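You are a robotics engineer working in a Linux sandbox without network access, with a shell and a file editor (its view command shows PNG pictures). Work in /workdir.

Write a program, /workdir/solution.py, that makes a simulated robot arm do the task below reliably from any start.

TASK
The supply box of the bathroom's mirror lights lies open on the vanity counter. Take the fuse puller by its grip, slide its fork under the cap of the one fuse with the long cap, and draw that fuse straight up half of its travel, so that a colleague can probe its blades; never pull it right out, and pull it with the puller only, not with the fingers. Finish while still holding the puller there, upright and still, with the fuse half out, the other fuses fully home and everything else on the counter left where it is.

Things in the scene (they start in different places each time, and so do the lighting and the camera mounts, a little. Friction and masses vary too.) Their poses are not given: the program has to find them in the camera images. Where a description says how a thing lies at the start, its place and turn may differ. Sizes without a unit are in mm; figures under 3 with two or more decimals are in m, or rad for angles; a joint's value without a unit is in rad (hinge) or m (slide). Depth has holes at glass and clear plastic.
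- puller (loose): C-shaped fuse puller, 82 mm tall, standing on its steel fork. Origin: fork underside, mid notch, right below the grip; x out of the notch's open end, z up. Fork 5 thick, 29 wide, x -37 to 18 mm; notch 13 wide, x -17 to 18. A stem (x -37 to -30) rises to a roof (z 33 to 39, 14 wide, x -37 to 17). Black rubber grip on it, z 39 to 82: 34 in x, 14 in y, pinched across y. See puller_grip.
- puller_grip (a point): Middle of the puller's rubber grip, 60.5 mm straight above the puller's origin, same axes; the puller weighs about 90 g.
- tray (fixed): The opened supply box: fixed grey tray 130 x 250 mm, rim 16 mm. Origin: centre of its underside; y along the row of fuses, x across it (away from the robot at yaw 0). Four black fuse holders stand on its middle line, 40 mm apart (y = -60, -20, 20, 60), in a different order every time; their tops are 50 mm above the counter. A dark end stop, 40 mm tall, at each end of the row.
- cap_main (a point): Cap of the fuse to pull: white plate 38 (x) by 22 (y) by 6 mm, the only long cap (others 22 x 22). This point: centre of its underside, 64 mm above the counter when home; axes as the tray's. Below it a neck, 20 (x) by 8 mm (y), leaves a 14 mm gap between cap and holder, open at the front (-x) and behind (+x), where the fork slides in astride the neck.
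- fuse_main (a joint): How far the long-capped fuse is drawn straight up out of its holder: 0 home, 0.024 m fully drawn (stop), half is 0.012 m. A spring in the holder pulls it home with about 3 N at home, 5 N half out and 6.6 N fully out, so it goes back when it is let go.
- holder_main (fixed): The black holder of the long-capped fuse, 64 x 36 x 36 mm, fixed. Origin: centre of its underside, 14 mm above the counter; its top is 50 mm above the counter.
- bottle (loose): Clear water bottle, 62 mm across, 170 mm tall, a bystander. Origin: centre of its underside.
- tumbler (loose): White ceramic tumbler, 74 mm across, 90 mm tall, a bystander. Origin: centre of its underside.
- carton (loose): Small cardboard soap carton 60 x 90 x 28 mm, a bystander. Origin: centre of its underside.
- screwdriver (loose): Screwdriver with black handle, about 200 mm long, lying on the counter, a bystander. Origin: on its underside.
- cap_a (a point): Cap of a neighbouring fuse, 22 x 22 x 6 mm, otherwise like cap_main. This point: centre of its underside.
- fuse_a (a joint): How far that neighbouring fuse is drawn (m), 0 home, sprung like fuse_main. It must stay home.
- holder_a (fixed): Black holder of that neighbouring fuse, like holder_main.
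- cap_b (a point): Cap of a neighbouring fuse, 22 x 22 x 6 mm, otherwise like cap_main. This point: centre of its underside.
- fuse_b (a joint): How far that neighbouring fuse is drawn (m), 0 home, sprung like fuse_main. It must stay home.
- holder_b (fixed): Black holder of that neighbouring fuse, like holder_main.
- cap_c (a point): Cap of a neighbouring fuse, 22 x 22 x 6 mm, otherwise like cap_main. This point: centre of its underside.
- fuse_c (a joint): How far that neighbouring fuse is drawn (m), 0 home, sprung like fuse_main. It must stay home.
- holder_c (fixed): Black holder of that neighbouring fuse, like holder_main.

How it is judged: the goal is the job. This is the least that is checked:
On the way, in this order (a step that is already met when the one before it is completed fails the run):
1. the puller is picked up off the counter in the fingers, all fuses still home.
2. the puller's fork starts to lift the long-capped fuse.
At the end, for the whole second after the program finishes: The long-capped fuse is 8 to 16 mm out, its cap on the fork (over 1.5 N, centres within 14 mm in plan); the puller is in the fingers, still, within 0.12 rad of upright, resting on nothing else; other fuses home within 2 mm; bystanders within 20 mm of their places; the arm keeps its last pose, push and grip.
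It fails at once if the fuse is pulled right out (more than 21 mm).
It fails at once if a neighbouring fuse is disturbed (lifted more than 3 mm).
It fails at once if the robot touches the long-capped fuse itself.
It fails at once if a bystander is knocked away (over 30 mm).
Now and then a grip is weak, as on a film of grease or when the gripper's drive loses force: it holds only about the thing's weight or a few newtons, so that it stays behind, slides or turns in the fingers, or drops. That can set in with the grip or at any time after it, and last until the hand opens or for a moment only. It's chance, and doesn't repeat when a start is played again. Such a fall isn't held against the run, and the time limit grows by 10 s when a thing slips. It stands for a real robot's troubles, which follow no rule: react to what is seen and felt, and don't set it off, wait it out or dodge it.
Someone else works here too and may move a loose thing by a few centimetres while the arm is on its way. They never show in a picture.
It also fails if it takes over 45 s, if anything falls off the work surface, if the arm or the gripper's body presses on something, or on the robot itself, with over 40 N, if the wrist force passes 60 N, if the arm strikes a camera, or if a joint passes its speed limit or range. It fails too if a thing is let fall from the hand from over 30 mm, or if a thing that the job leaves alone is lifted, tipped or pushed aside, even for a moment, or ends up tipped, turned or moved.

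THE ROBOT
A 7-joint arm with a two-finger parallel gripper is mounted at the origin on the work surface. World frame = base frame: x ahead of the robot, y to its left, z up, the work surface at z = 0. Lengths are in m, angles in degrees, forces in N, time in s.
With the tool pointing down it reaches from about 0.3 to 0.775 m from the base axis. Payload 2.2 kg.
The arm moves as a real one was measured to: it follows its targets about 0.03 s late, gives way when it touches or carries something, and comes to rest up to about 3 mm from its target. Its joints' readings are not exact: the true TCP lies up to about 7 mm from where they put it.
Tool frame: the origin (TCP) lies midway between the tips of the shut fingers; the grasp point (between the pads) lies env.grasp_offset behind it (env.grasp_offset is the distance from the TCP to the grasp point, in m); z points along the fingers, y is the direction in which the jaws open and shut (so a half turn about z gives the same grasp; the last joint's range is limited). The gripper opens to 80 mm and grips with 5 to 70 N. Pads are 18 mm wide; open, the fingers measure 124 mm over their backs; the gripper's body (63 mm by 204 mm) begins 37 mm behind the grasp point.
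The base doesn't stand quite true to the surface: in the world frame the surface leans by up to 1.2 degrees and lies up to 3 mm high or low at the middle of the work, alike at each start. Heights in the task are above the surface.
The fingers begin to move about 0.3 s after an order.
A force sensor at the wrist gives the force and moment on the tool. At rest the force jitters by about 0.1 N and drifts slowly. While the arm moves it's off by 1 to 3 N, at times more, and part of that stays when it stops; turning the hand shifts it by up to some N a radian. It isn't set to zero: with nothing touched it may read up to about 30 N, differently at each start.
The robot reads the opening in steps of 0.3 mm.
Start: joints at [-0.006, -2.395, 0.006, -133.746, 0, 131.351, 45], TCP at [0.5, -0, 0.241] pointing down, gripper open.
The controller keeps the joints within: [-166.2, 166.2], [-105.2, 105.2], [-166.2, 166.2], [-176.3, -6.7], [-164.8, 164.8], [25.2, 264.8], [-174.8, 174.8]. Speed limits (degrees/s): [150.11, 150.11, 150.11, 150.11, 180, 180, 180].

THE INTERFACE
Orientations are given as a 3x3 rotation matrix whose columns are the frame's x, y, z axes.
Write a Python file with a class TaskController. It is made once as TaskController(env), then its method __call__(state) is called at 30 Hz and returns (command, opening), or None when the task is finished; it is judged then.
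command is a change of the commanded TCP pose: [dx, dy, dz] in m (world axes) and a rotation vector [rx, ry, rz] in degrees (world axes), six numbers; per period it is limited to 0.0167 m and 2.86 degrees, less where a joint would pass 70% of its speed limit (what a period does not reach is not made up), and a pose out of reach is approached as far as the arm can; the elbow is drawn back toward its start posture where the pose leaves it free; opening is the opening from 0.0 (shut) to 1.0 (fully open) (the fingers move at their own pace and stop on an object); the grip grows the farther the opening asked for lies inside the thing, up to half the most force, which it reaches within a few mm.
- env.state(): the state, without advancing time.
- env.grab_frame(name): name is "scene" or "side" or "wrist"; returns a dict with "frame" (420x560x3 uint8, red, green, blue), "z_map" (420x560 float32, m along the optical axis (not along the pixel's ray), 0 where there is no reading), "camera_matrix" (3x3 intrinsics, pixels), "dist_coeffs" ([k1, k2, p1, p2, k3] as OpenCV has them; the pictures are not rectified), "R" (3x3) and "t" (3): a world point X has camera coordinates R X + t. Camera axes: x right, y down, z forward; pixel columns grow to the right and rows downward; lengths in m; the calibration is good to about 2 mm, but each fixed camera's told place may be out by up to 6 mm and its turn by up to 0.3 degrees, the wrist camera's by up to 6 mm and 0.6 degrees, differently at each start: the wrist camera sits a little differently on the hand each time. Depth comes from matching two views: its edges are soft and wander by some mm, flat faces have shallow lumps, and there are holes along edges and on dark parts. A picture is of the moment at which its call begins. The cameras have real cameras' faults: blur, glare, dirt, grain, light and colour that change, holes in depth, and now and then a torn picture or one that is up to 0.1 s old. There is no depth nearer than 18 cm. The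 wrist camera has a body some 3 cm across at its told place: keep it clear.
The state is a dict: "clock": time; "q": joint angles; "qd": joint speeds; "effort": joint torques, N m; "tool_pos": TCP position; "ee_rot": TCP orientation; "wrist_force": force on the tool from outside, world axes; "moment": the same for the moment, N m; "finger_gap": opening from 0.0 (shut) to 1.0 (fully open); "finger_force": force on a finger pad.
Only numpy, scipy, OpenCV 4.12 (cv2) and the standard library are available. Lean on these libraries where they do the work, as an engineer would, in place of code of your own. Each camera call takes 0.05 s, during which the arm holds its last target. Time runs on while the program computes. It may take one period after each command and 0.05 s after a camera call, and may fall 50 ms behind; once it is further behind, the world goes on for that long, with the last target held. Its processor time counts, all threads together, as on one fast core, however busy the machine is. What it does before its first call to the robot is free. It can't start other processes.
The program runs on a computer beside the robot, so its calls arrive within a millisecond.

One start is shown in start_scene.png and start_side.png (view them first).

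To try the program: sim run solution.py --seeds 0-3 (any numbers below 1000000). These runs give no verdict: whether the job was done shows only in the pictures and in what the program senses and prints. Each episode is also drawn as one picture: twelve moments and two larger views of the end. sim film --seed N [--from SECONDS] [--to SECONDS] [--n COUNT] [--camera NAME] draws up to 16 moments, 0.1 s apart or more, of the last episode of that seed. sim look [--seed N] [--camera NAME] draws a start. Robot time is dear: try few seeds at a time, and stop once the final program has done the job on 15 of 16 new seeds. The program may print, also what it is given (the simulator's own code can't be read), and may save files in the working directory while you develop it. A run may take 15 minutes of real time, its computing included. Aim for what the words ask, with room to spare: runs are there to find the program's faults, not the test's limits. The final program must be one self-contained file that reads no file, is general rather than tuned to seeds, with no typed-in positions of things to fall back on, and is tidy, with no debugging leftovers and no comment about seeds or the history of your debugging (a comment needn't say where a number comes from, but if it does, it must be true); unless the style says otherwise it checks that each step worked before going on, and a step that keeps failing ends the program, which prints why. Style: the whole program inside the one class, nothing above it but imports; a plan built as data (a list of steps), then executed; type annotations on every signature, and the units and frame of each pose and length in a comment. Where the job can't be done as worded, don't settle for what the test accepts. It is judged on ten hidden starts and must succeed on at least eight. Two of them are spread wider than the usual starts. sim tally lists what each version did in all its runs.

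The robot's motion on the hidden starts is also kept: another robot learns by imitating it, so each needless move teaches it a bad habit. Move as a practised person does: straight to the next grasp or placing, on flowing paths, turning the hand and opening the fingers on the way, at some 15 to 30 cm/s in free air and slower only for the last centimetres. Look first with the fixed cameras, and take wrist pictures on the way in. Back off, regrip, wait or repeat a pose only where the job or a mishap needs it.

View /workdir/start_scene.png

View /workdir/start_side.png

```bash
cd /workdir; ls -la; sim --help; sim run --help; sim look --help; sim film --help; nproc; python3 -V
```

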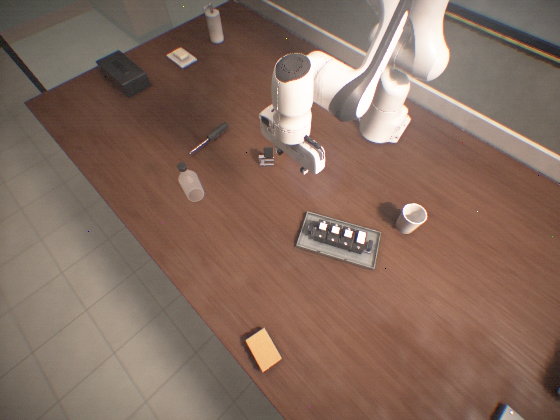

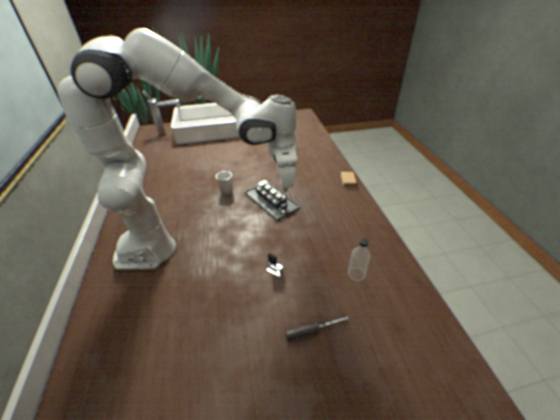

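```text
total 644
drwxr-xr-x  3 agent agent   4096 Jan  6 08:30 .
drwxr-xr-x 23 root  root    4096 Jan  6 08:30 ..
drwxr-xr-x  2 agent agent   4096 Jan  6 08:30 pics
-rw-r--r--  1 agent agent 349423 Jan  1  1970 start_scene.png
-rw-r--r--  1 agent agent 290836 Jan  1  1970 start_side.png
usage: sim [-h] {run,look,film,tally} ...

positional arguments:
  {run,look,film,tally}

options:
  -h, --help            show this help message and exit
usage: sim run [-h] [--seeds SEEDS] [--film] program

positional arguments:
  program

options:
  -h, --help     show this help message and exit
  --seeds SEEDS
  --film
usage: sim look [-h] [--seed SEED] [--camera CAMERA]

options:
  -h, --help       show this help message and exit
  --seed SEED
  --camera CAMERA
usage: sim film [-h] [--seed SEED] [--from START] [--to STOP] [--n N]
                [--camera CAMERA]

options:
  -h, --help       show this help message and exit
  --seed SEED
  --from START
  --to STOP
  --n N
  --camera CAMERA
4
Python 3.13.15
```

```bash
cd /workdir; mkdir -p dev data; cat > dev/grab.py <<'E'
import numpy as np, pickle, time, os
class TaskController:
    def __init__(s, env):
        s.env=env
    def __call__(s, st):
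        d={n:s.env.grab_frame(n) for n in ("scene","side","wrist")}
        d['state']=st
        k=len([f for f in os.listdir('/workdir/data') if f.startswith('g')])
        pickle.dump(d,open(f'/workdir/data/g{k}_{int(time.time()*1000)%100000}.pkl','wb'))
        print(s.env.grasp_offset, [a for a in dir(s.env) if not a.startswith('_')])
        if k==0:
            print(st)
            for n in ("scene","side","wrist"): print(n,{k:v for k,v in d[n].items() if k not in('frame','z_map')})
        return None
E
sim run dev/grab.py --seeds 0-7; ls data pics
```

```text
seed 0: ran (1.45 s)
  peaks (forces smoothed over 0.04 s; joint_speed as a share of its limit): {'wrist_N': 0.02, 'joint_speed': 0.0}
  printed:
    0.0088 ['Unreachable', 'grab_frame', 'grasp_offset', 'state']
seed 1: ran (1.45 s)
  peaks (forces smoothed over 0.04 s; joint_speed as a share of its limit): {'wrist_N': 0.02, 'joint_speed': 0.0}
  printed:
    0.0088 ['Unreachable', 'grab_frame', 'grasp_offset', 'state']
seed 2: ran (1.45 s)
  peaks (forces smoothed over 0.04 s; joint_speed as a share of its limit): {'wrist_N': 0.02, 'joint_speed': 0.0}
  printed:
    0.0088 ['Unreachable', 'grab_frame', 'grasp_offset', 'state']
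seed 3: ran (1.45 s)
  peaks (forces smoothed over 0.04 s; joint_speed as a share of its limit): {'wrist_N': 0.02, 'joint_speed': 0.0}
  printed:
    0.0088 ['Unreachable', 'grab_frame', 'grasp_offset', 'state']
    {'clock': 0.0, 'q': array([-4.94431292e-03, -2.38695544e+00,  5.39849578e-03, -1.33826394e+02,
            5.50792437e-03,  1.31330333e+02,  4.50022270e+01]), 'qd': array([ 0.00683912,  0.04022169, -0.02641954, -0.0236614 , -0.0033244 ,
           -0.04765181,  0.00060043]), 'effort': array([ -0.26969164, -27.48150263,  -0.31037214,  21.50436101,
             0.47052487,   2.57125187,   0.10004846]), 'tool_pos': array([4.99318620e-01, 1.37908709e-05, 2.40499247e-01]), 'ee_rot': array([[ 9.99998182e-01, -9.58017483e-05, -1.90424665e-03],
           [-9.56719617e-05, -9.99999993e-01,  6.82473973e-05],
           [-1.90425318e-03, -6.80650902e-05, -9.99998185e-01]]), 'wrist_force': array([4.35825813, 0.02923351, 0.49833427]), 'moment': array([-0.00203157, -0.06211179,  0.00468487]), 'finger_force': 0.0, 'finger_gap': 0.9997018633540371}
    scene {'camera_matrix': array([[294.62222222,   0.        , 279.5       ],
           [  0.        , 294.62222222, 209.5       ],
           [  0.        ,   0.        ,   1.        ]]), 'dist_coeffs': array([ 0.003 , -0.0001,  0.    ,  0.    ,  0.    ]), 'R': array([[-0.74377787,  0.6684216 ,  0.00265402],
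           [ 0.57254329,  0.63912945, -0.51352481],
           [-0.34494734, -0.38042885, -0.85807064]]), 't': array([ 0.42642595, -0.25680751,  1.18533121])}
    side {'camera_matrix': array([[293.25,   0.  , 289.5 ],
           [  0.  , 293.25, 216.25],
           [  0.  ,   0.  ,   1.  ]]), 'dist_coeffs': array([-0.0305,  0.    ,  0.    ,  0.    ,  0.    ]), 'R': array([[ 0.98329509, -0.18171317,  0.01053977],
           [-0.11569048, -0.66863465, -0.73453619],
           [ 0.14052215,  0.72104648, -0.67848766]]), 't': array([-0.52539475,  0.11261341,  1.12257651])}
    wrist {'camera_matrix': array([[344.95125,   0.     , 282.53625],
           [  0.     , 344.1025 , 216.08875],
           [  0.     ,   0.     ,   1.     ]]), 'dist_coeffs': array([-5.429e-02,  5.747e-02,  8.000e-05,  1.700e-04, -1.940e-02]), 'R': array([[ 1.89146937e-04, -9.99999809e-01, -5.88645611e-04],
           [-9.38894599e-01, -3.80203621e-04,  3.44204572e-01],
           [-3.44204730e-01,  4.87570944e-04, -9.38894491e-01]]), 't': array([-0.00098961,  0.42430207,  0.51057077])}
seed 4: ran (1.45 s)
  peaks (forces smoothed over 0.04 s; joint_speed as a share of its limit): {'wrist_N': 0.02, 'joint_speed': 0.0}
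  printed:
    0.0088 ['Unreachable', 'grab_frame', 'grasp_offset', 'state']
seed 5: ran (1.45 s)
  peaks (forces smoothed over 0.04 s; joint_speed as a share of its limit): {'wrist_N': 0.02, 'joint_speed': 0.0}
  printed:
    0.0088 ['Unreachable', 'grab_frame', 'grasp_offset', 'state']
seed 6: ran (1.45 s)
  peaks (forces smoothed over 0.04 s; joint_speed as a share of its limit): {'wrist_N': 0.02, 'joint_speed': 0.0}
  printed:
    0.0088 ['Unreachable', 'grab_frame', 'grasp_offset', 'state']
seed 7: ran (1.45 s)
  peaks (forces smoothed over 0.04 s; joint_speed as a share of its limit): {'wrist_N': 0.02, 'joint_speed': 0.0}
  printed:
    0.0088 ['Unreachable', 'grab_frame', 'grasp_offset', 'state']
8 run
data:
g0_2016.pkl
g1_2031.pkl
g2_2069.pkl
g3_2357.pkl
g4_8688.pkl
g5_9125.pkl
g6_9536.pkl
g7_10088.pkl

pics:
```

```bash
cd /workdir; cat > dev/v.py <<'E'
import pickle,glob,cv2,numpy as np
fs=sorted(glob.glob('data/g*.pkl'))
for h in range(2):
  rows=[]
  for f in fs[4*h:4*h+4]:
    d=pickle.load(open(f,'rb'))
    rows.append(np.hstack([d[n]['frame'][...,::-1] for n in('scene','side','wrist')]))
    for n in('scene','side','wrist'):
        c=d[n]; print(f,n,(-c['R'].T@c['t']).round(3),c['camera_matrix'][0,0])
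  cv2.imwrite(f'pics/all{h}.png',np.vstack(rows))
E
python3 dev/v.py
```

View /workdir/pics/all0.png

View /workdir/pics/all1.png

```text
data/g0_2016.pkl scene [0.873 0.33  0.884] 294.62222222222226
data/g0_2016.pkl side [ 0.372 -0.83   0.85 ] 293.25
data/g0_2016.pkl wrist [ 0.574 -0.001  0.333] 344.95125
data/g1_2031.pkl scene [0.856 0.33  0.883] 294.62222222222226
data/g1_2031.pkl side [ 0.356 -0.832  0.861] 293.25
data/g1_2031.pkl wrist [ 0.574 -0.001  0.333] 344.95125
data/g2_2069.pkl scene [0.868 0.325 0.889] 294.62222222222226
data/g2_2069.pkl side [ 0.371 -0.843  0.853] 293.25
data/g2_2069.pkl wrist [ 0.574 -0.001  0.333] 344.95125
data/g3_2357.pkl scene [0.884 0.304 0.889] 294.62222222222226
data/g3_2357.pkl side [ 0.354 -0.84   0.857] 293.25
data/g3_2357.pkl wrist [ 0.574 -0.001  0.333] 344.95125
data/g4_8688.pkl scene [0.896 0.325 0.885] 294.62222222222226
data/g4_8688.pkl side [ 0.361 -0.843  0.871] 293.25
data/g4_8688.pkl wrist [ 0.574 -0.001  0.333] 344.95125
data/g5_9125.pkl scene [0.886 0.332 0.894] 294.62222222222226
data/g5_9125.pkl side [ 0.356 -0.816  0.844] 293.25
data/g5_9125.pkl wrist [ 0.574 -0.001  0.333] 344.95125
data/g6_9536.pkl scene [0.897 0.321 0.878] 294.62222222222226
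data/g6_9536.pkl side [ 0.347 -0.831  0.851] 293.25
data/g6_9536.pkl wrist [ 0.574 -0.001  0.333] 344.95125
data/g7_10088.pkl scene [0.859 0.311 0.864] 294.62222222222226
data/g7_10088.pkl side [ 0.347 -0.846  0.851] 293.25
data/g7_10088.pkl wrist [ 0.574 -0.001  0.333] 344.95125
```

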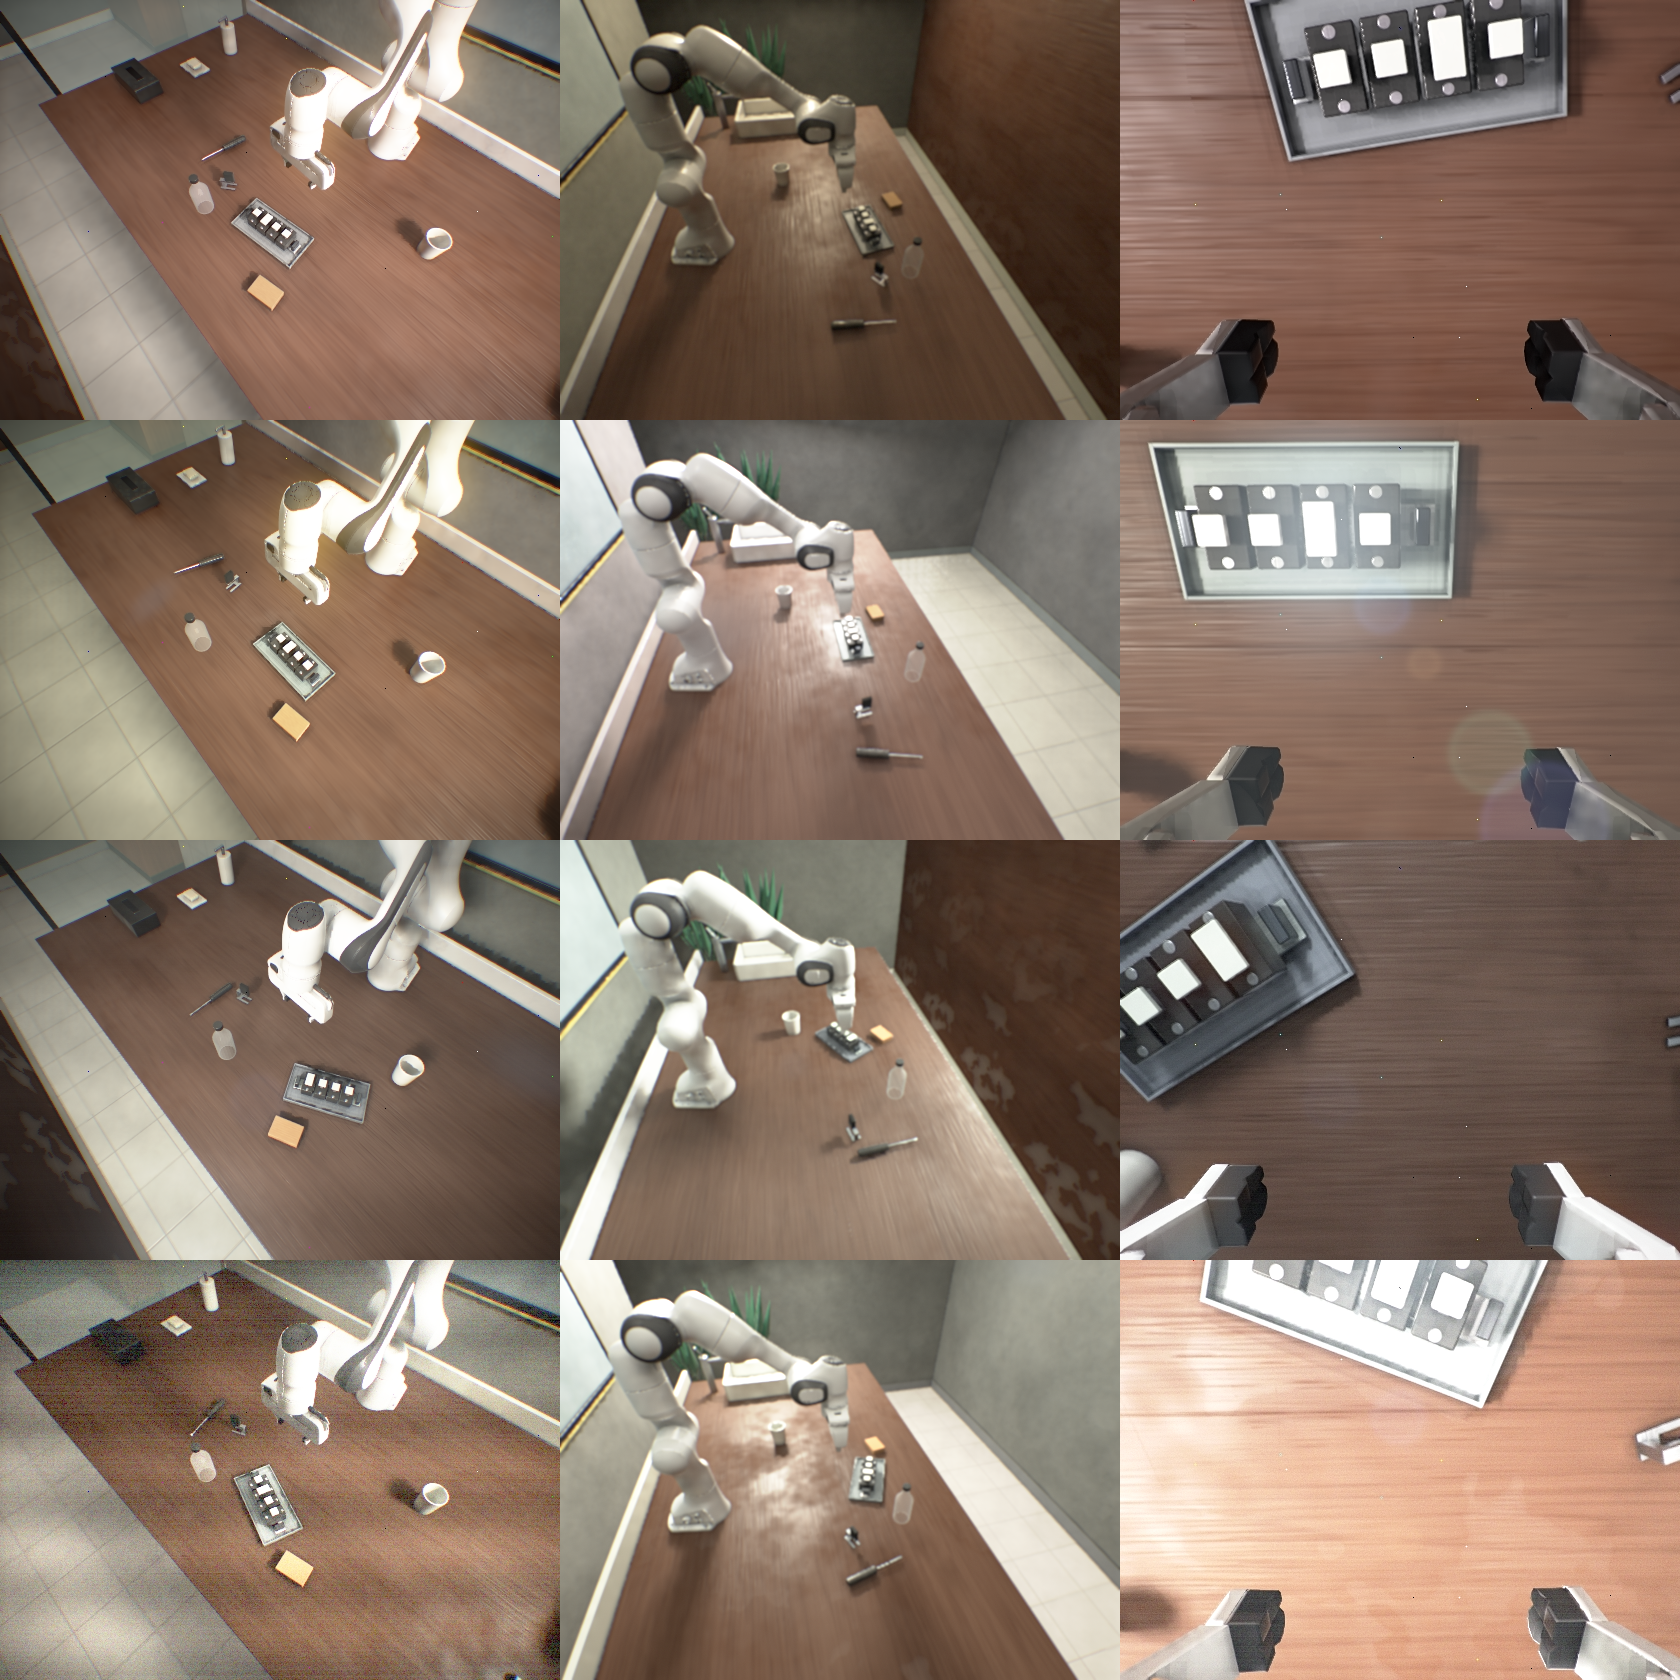

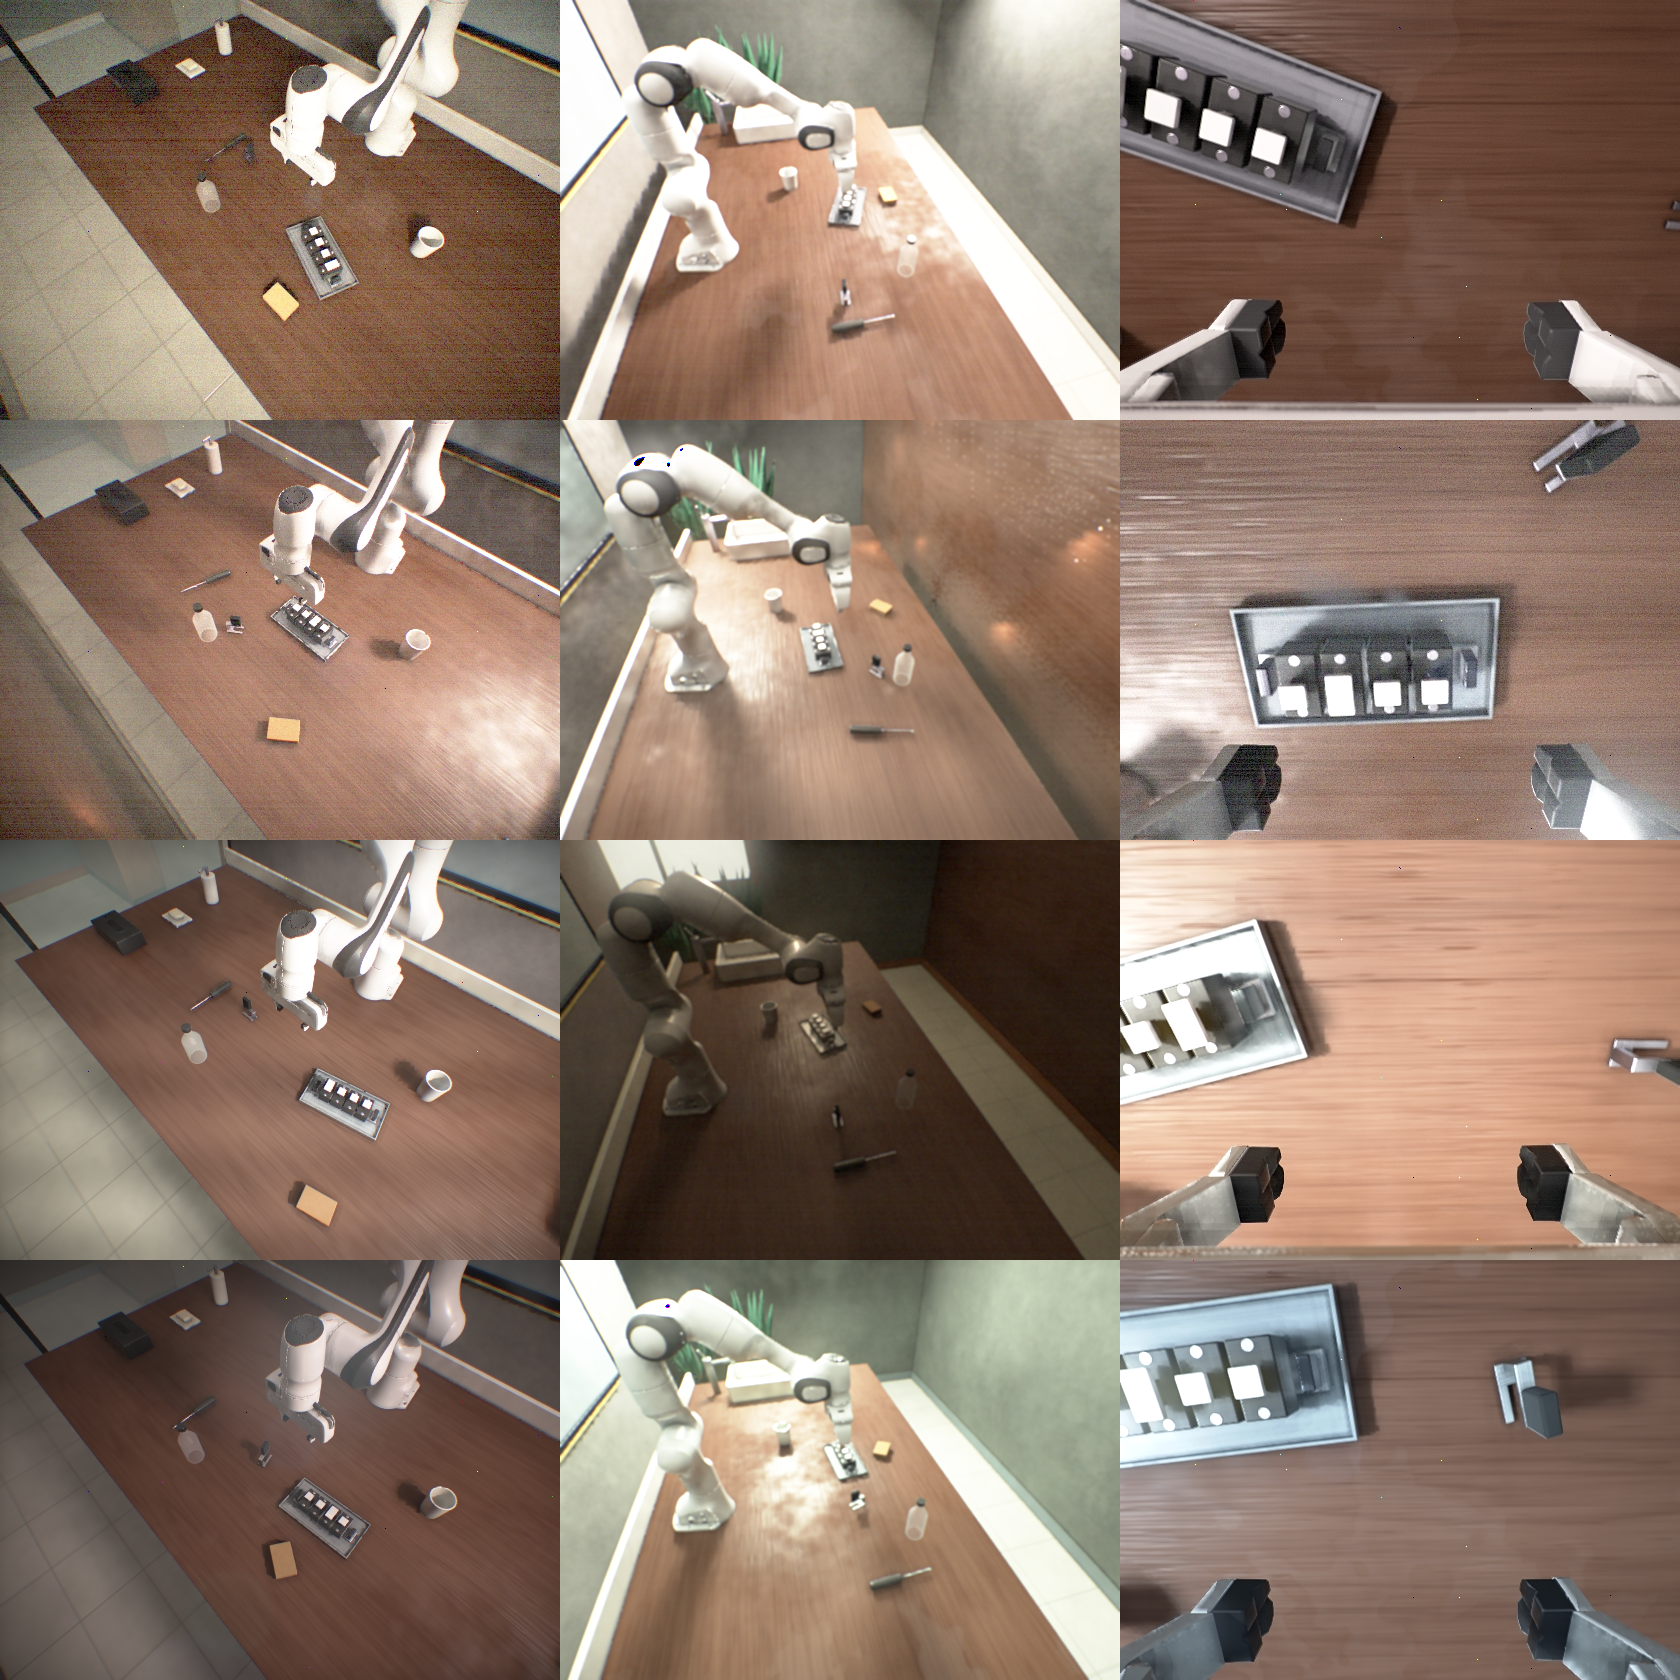

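```bash
cd /workdir; cat > dev/u.py <<'E'
import pickle,glob,cv2,numpy as np
def cloud(c):
    u,v=np.meshgrid(np.arange(560),np.arange(420))
    n=cv2.undistortPoints(np.stack([u,v],-1).reshape(-1,1,2).astype(np.float32),c['camera_matrix'],c['dist_coeffs']).reshape(420,560,2)
    z=c['z_map']; P=np.dstack([n*z[...,None],z])
    return (P-c['t'])@c['R'], z>0
def hcol(h,ok,hi=0.1):
    im=cv2.applyColorMap((np.clip((h+0.01)/(hi+.01),0,1)*255).astype(np.uint8),cv2.COLORMAP_TURBO); im[~ok]=0; return im
E
cat > dev/v2.py <<'E'
import sys; sys.path.insert(0,'dev')
from u import *
fs=sorted(glob.glob('data/g*.pkl'))
rows=[]
for f in [fs[i] for i in (0,3,5,7)]:
    d=pickle.load(open(f,'rb'))
    r=[]
    for n in('scene','side','wrist'):
        P,ok=cloud(d[n]); im=hcol(P[...,2],ok)
        if n=='scene': im=cv2.resize(im[110:320,160:440],None,fx=2,fy=2,interpolation=0)
        if n=='side': im=cv2.resize(im[140:350,160:440],None,fx=2,fy=2,interpolation=0)
        r.append(im)
    rows.append(np.hstack(r))
cv2.imwrite('pics/h.png',np.vstack(rows))
E
python3 dev/v2.py
```

View /workdir/pics/h.png

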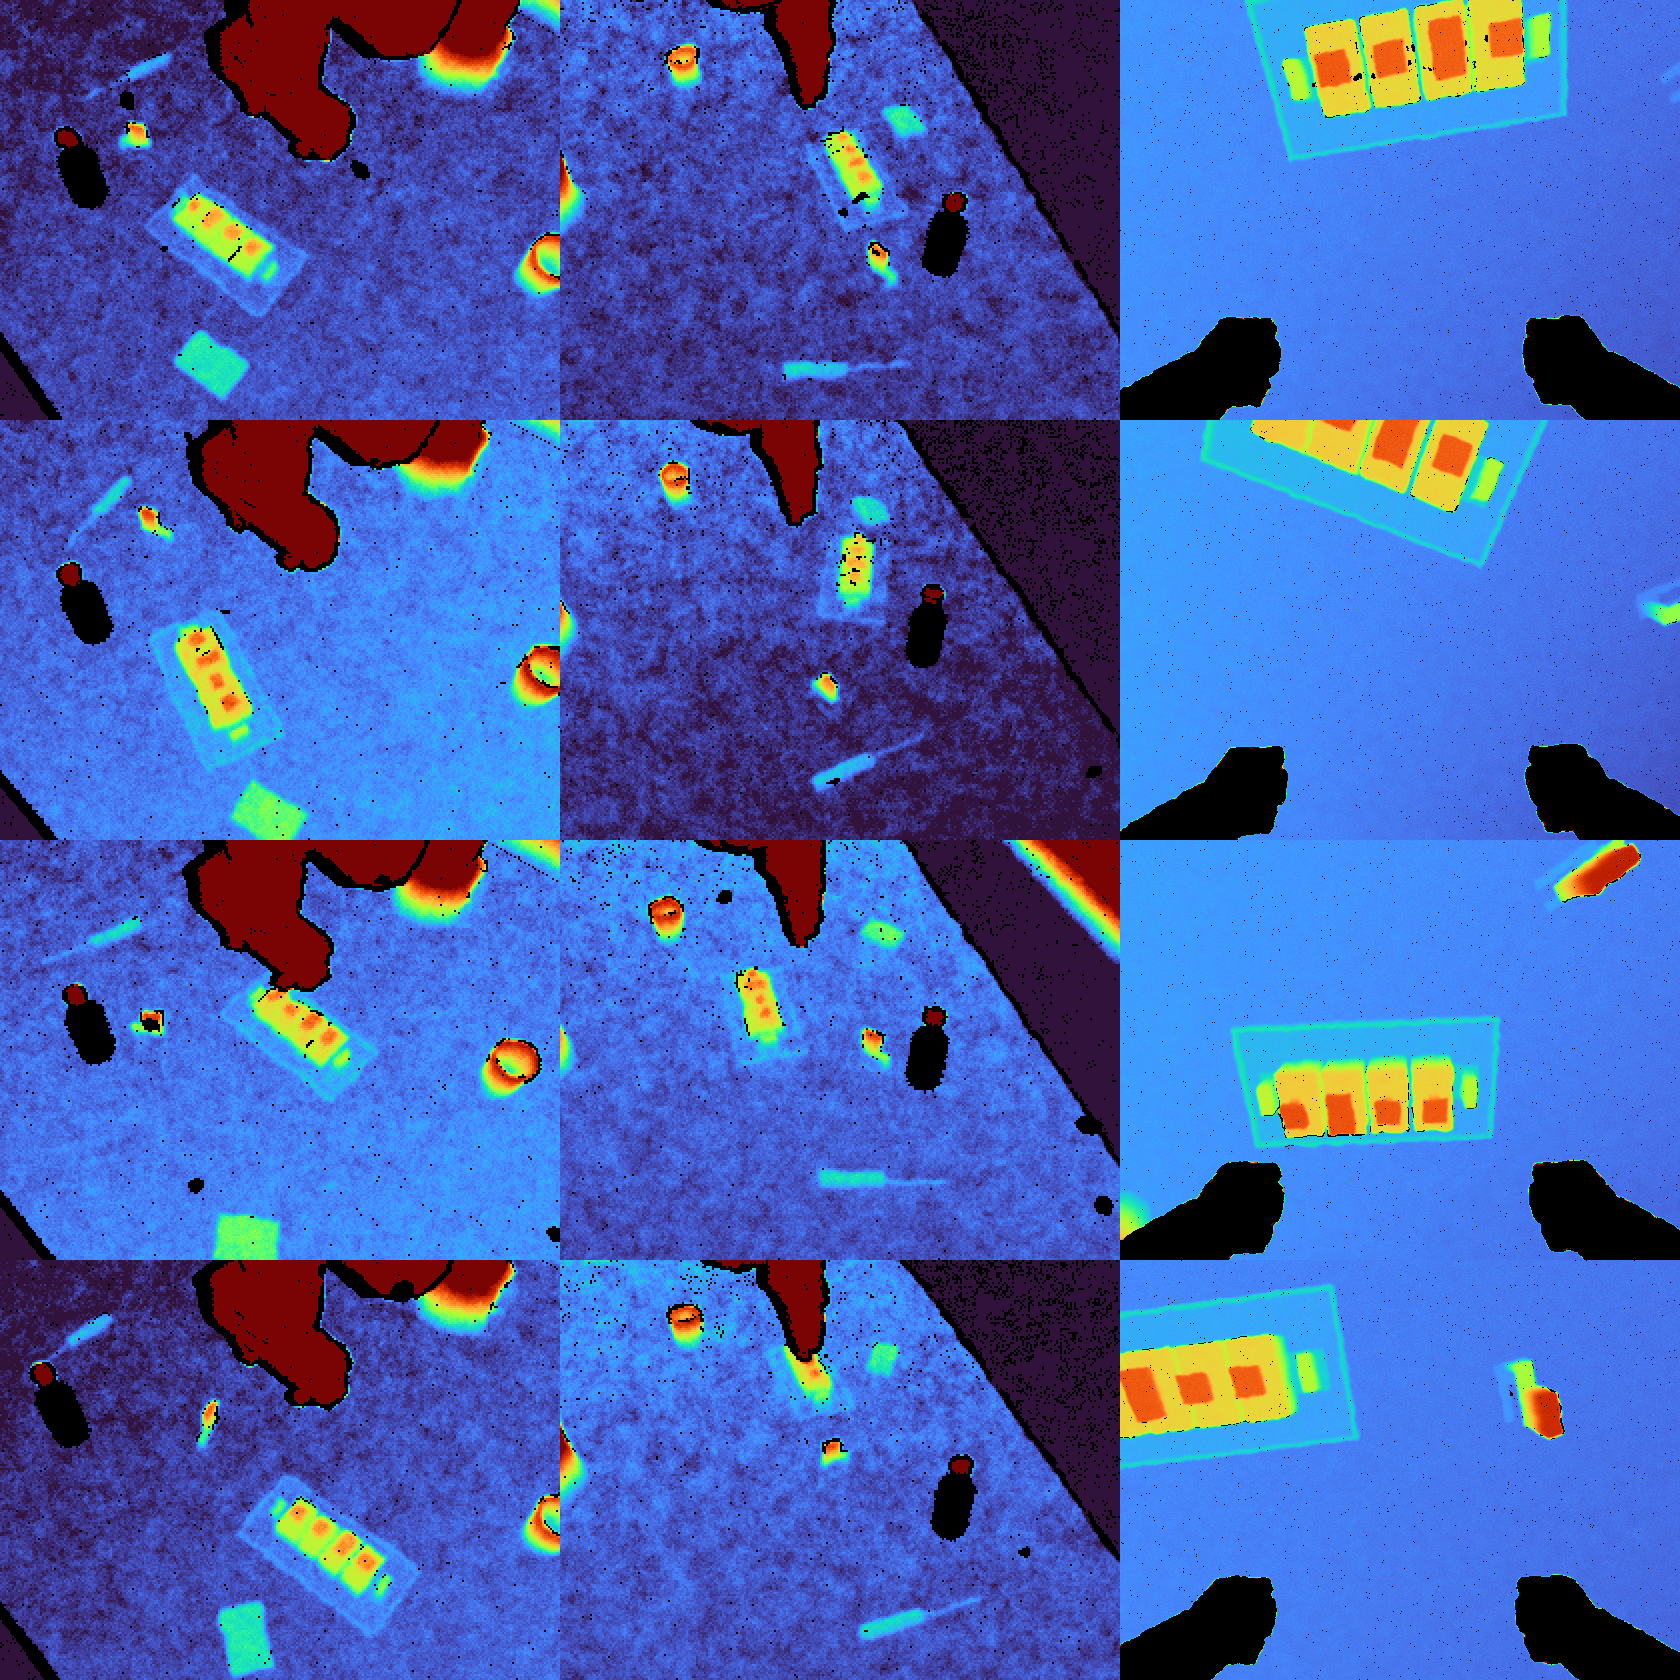

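```bash
cd /workdir; cat > dev/v3.py <<'E'
import sys; sys.path.insert(0,'dev')
from u import *
from scipy import ndimage as ni
fs=sorted(glob.glob('data/g*.pkl'))
def plane(P):
    k=np.abs(P[:,2])<0.025
    for t in (0.012,0.008,0.006):
        A=np.c_[P[k,:2]-[.5,0],np.ones(k.sum())]; c=np.linalg.lstsq(A,P[k,2],rcond=None)[0]
        r=P[:,2]-(P[:,:2]-[.5,0])@c[:2]-c[2]; k=np.abs(r)<t
    return c,r[k].std()
ims=[]
for f in fs:
    d=pickle.load(open(f,'rb')); print(f)
    H=np.zeros((200,300))
    for n in('scene','side','wrist'):
        P,ok=cloud(d[n]); P=P[ok]; P=P[(P[:,0]>.15)&(P[:,0]<.95)&(abs(P[:,1])<.6)]
        c,s=plane(P[(P[:,0]<.8)&(P[:,0]>.25)&(abs(P[:,1])<.45)]); print('  ',n,np.degrees(c[:2]).round(2),(c[2]*1e3).round(1),round(s*1e3,2))
        h=P[:,2]-(P[:,:2]-[.5,0])@c[:2]-c[2]
        k=h<.2
        np.maximum.at(H,(((P[k,0]-.15)/.004).astype(int),((P[k,1]+.6)/.004).astype(int)),h[k])
    L,n=ni.label(ni.binary_dilation(H>.04))
    for i in range(1,n+1):
        m=(L==i)&(H>.04); ij=np.argwhere(m)
        if len(ij)>5: print('     ',(ij.mean(0)*.004+[.152,-.598]).round(3),len(ij),H[m].max().round(3))
    ims.append(cv2.resize(hcol(H,H>-1,.18)[::-1,::-1],None,fx=2,fy=2,interpolation=0))
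    z=d['wrist']['z_map']; m=cv2.morphologyEx((z==0).astype(np.uint8),cv2.MORPH_OPEN,np.ones((5,5)))
    m[:270]=0; m[392:]=0
    a=np.argwhere(m[:,:280]);b=np.argwhere(m[:,280:])+[0,280]
    print('   fingers',a[:,0].min(),a[:,1].max(),b[:,0].min(),b[:,1].min(), d['state']['wrist_force'].round(1))
cv2.imwrite('pics/h.png',np.vstack([np.hstack(ims[i:i+2]) for i in range(0,8,2)]))
r=[]
for f in fs:
    c=pickle.load(open(f,'rb'))['wrist']; im=c['frame'][...,::-1].copy()
    m=(c['z_map']==0).astype(np.uint8); m=cv2.morphologyEx(m,cv2.MORPH_OPEN,np.ones((5,5)))
    im=cv2.resize(im[280:,40:520],None,fx=2,fy=2); m=cv2.resize(m[280:,40:520],None,fx=2,fy=2,interpolation=0)
    cv2.drawContours(im,cv2.findContours(m,0,1)[0],-1,(0,255,0),1); r.append(im)
cv2.imwrite('pics/f.png',np.vstack([np.hstack(r[i:i+2]) for i in range(0,8,2)]))
E
python3 dev/v3.py
```

View /workdir/pics/h.png

View /workdir/pics/f.png

```text
data/g0_2016.pkl
   scene [0.14 0.46] -2.2 2.36
   side [0.23 0.35] -1.1 2.58
   wrist [0.72 0.78] 7.9 1.75
      [0.266 0.369] 237 0.09
      [ 0.311 -0.129] 6 0.109
      [0.352 0.129] 6 0.147
      [ 0.387 -0.103] 7 0.169
      [ 0.414 -0.116] 7 0.128
      [0.445 0.092] 6 0.173
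      [ 0.584 -0.257] 64 0.083
      [ 0.598 -0.011] 730 0.076
      [ 0.706 -0.247] 52 0.174
   fingers 317 160 315 403 [4.4 0.  0.5]
data/g1_2031.pkl
   scene [0.01 0.78] 1.4 2.38
   side [0.34 0.66] 5.5 2.58
   wrist [0.91 0.38] 6.4 1.89
      [ 0.231 -0.183] 6 0.06
      [0.291 0.382] 266 0.086
      [ 0.302 -0.124] 6 0.101
      [ 0.35  -0.125] 16 0.121
      [ 0.347 -0.176] 6 0.073
      [ 0.38 -0.1 ] 13 0.179
      [ 0.389 -0.135] 9 0.126
      [0.401 0.087] 12 0.181
      [ 0.435 -0.075] 12 0.192
      [ 0.534 -0.286] 68 0.083
      [0.562 0.081] 737 0.163
      [ 0.749 -0.164] 51 0.173
   fingers 323 165 325 398 [ -0.4  -3.3 -13.2]
data/g2_2069.pkl
   scene [0.15 0.69] 2.3 2.41
   side [-0.08  0.62] -5.7 2.59
   wrist [0.55 0.93] 6.7 1.72
      [0.315 0.306] 232 0.088
      [0.355 0.12 ] 12 0.143
      [ 0.384 -0.086] 11 0.174
      [0.535 0.178] 727 0.107
      [ 0.484 -0.286] 60 0.088
      [ 0.677 -0.157] 46 0.173
   fingers 323 149 320 386 [ 1.3 -8.8 -4. ]
data/g3_2357.pkl
   scene [0.01 0.78] 6.6 2.38
   side [-0.09  0.71] -2.3 2.61
   wrist [0.73 1.02] 8.8 1.63
      [0.284 0.389] 228 0.087
      [0.349 0.178] 8 0.104
      [0.388 0.148] 10 0.149
      [0.42  0.121] 8 0.175
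      [0.434 0.091] 7 0.176
      [ 0.494 -0.27 ] 75 0.084
      [0.629 0.019] 689 0.074
      [ 0.696 -0.206] 52 0.175
   fingers 326 167 324 405 [  4.8   9.2 -15.4]
data/g4_8688.pkl
   scene [-0.02  0.44] 2.9 2.41
   side [0.26 0.78] 10.6 2.6
   wrist [0.8  0.67] 3.3 1.71
      [0.297 0.359] 240 0.087
      [ 0.365 -0.107] 9 0.156
      [0.363 0.109] 14 0.139
      [ 0.405 -0.157] 7 0.16
      [0.424 0.085] 30 0.176
      [ 0.447 -0.299] 56 0.085
      [0.552 0.149] 723 0.166
      [0.591 0.243] 11 0.044
      [ 0.684 -0.241] 58 0.173
   fingers 296 167 298 401 [  2.1 -10.8  -2.1]
data/g5_9125.pkl
   scene [0.1  0.61] 6.0 2.35
   side [0.22 0.61] 5.1 2.53
   wrist [0.27 0.74] 9.8 1.45
      [0.261 0.329] 235 0.089
      [ 0.347 -0.204] 6 0.112
      [ 0.368 -0.173] 10 0.11
      [0.428 0.032] 772 0.177
      [ 0.387 -0.109] 12 0.174
      [0.394 0.151] 8 0.14
      [ 0.614 -0.142] 98 0.084
      [ 0.695 -0.193] 54 0.175
   fingers 321 163 321 409 [-4.8 12.3  1.4]
data/g6_9536.pkl
   scene [-0.21  0.56] 7.3 2.37
   side [-0.05  0.68] -0.9 2.56
   wrist [0.37 0.84] 0.8 1.5
      [0.266 0.398] 223 0.087
      [ 0.258 -0.022] 7 0.072
      [ 0.347 -0.214] 8 0.119
      [ 0.393 -0.159] 20 0.167
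      [ 0.392 -0.047] 6 0.186
      [ 0.406 -0.088] 10 0.187
      [ 0.451 -0.252] 68 0.084
      [0.489 0.222] 673 0.075
      [ 0.698 -0.241] 48 0.173
   fingers 303 165 301 395 [-10.9  -1.   -3.3]
data/g7_10088.pkl
   scene [-0.11  0.65] -2.0 2.34
   side [0.1  0.64] 4.0 2.6
   wrist [0.41 0.66] 7.6 1.74
      [0.286 0.385] 241 0.087
      [ 0.526 -0.114] 91 0.083
      [0.546 0.166] 684 0.179
      [ 0.693 -0.29 ] 52 0.172
   fingers 316 155 315 395 [ 2.6 -8.6  0.9]
```

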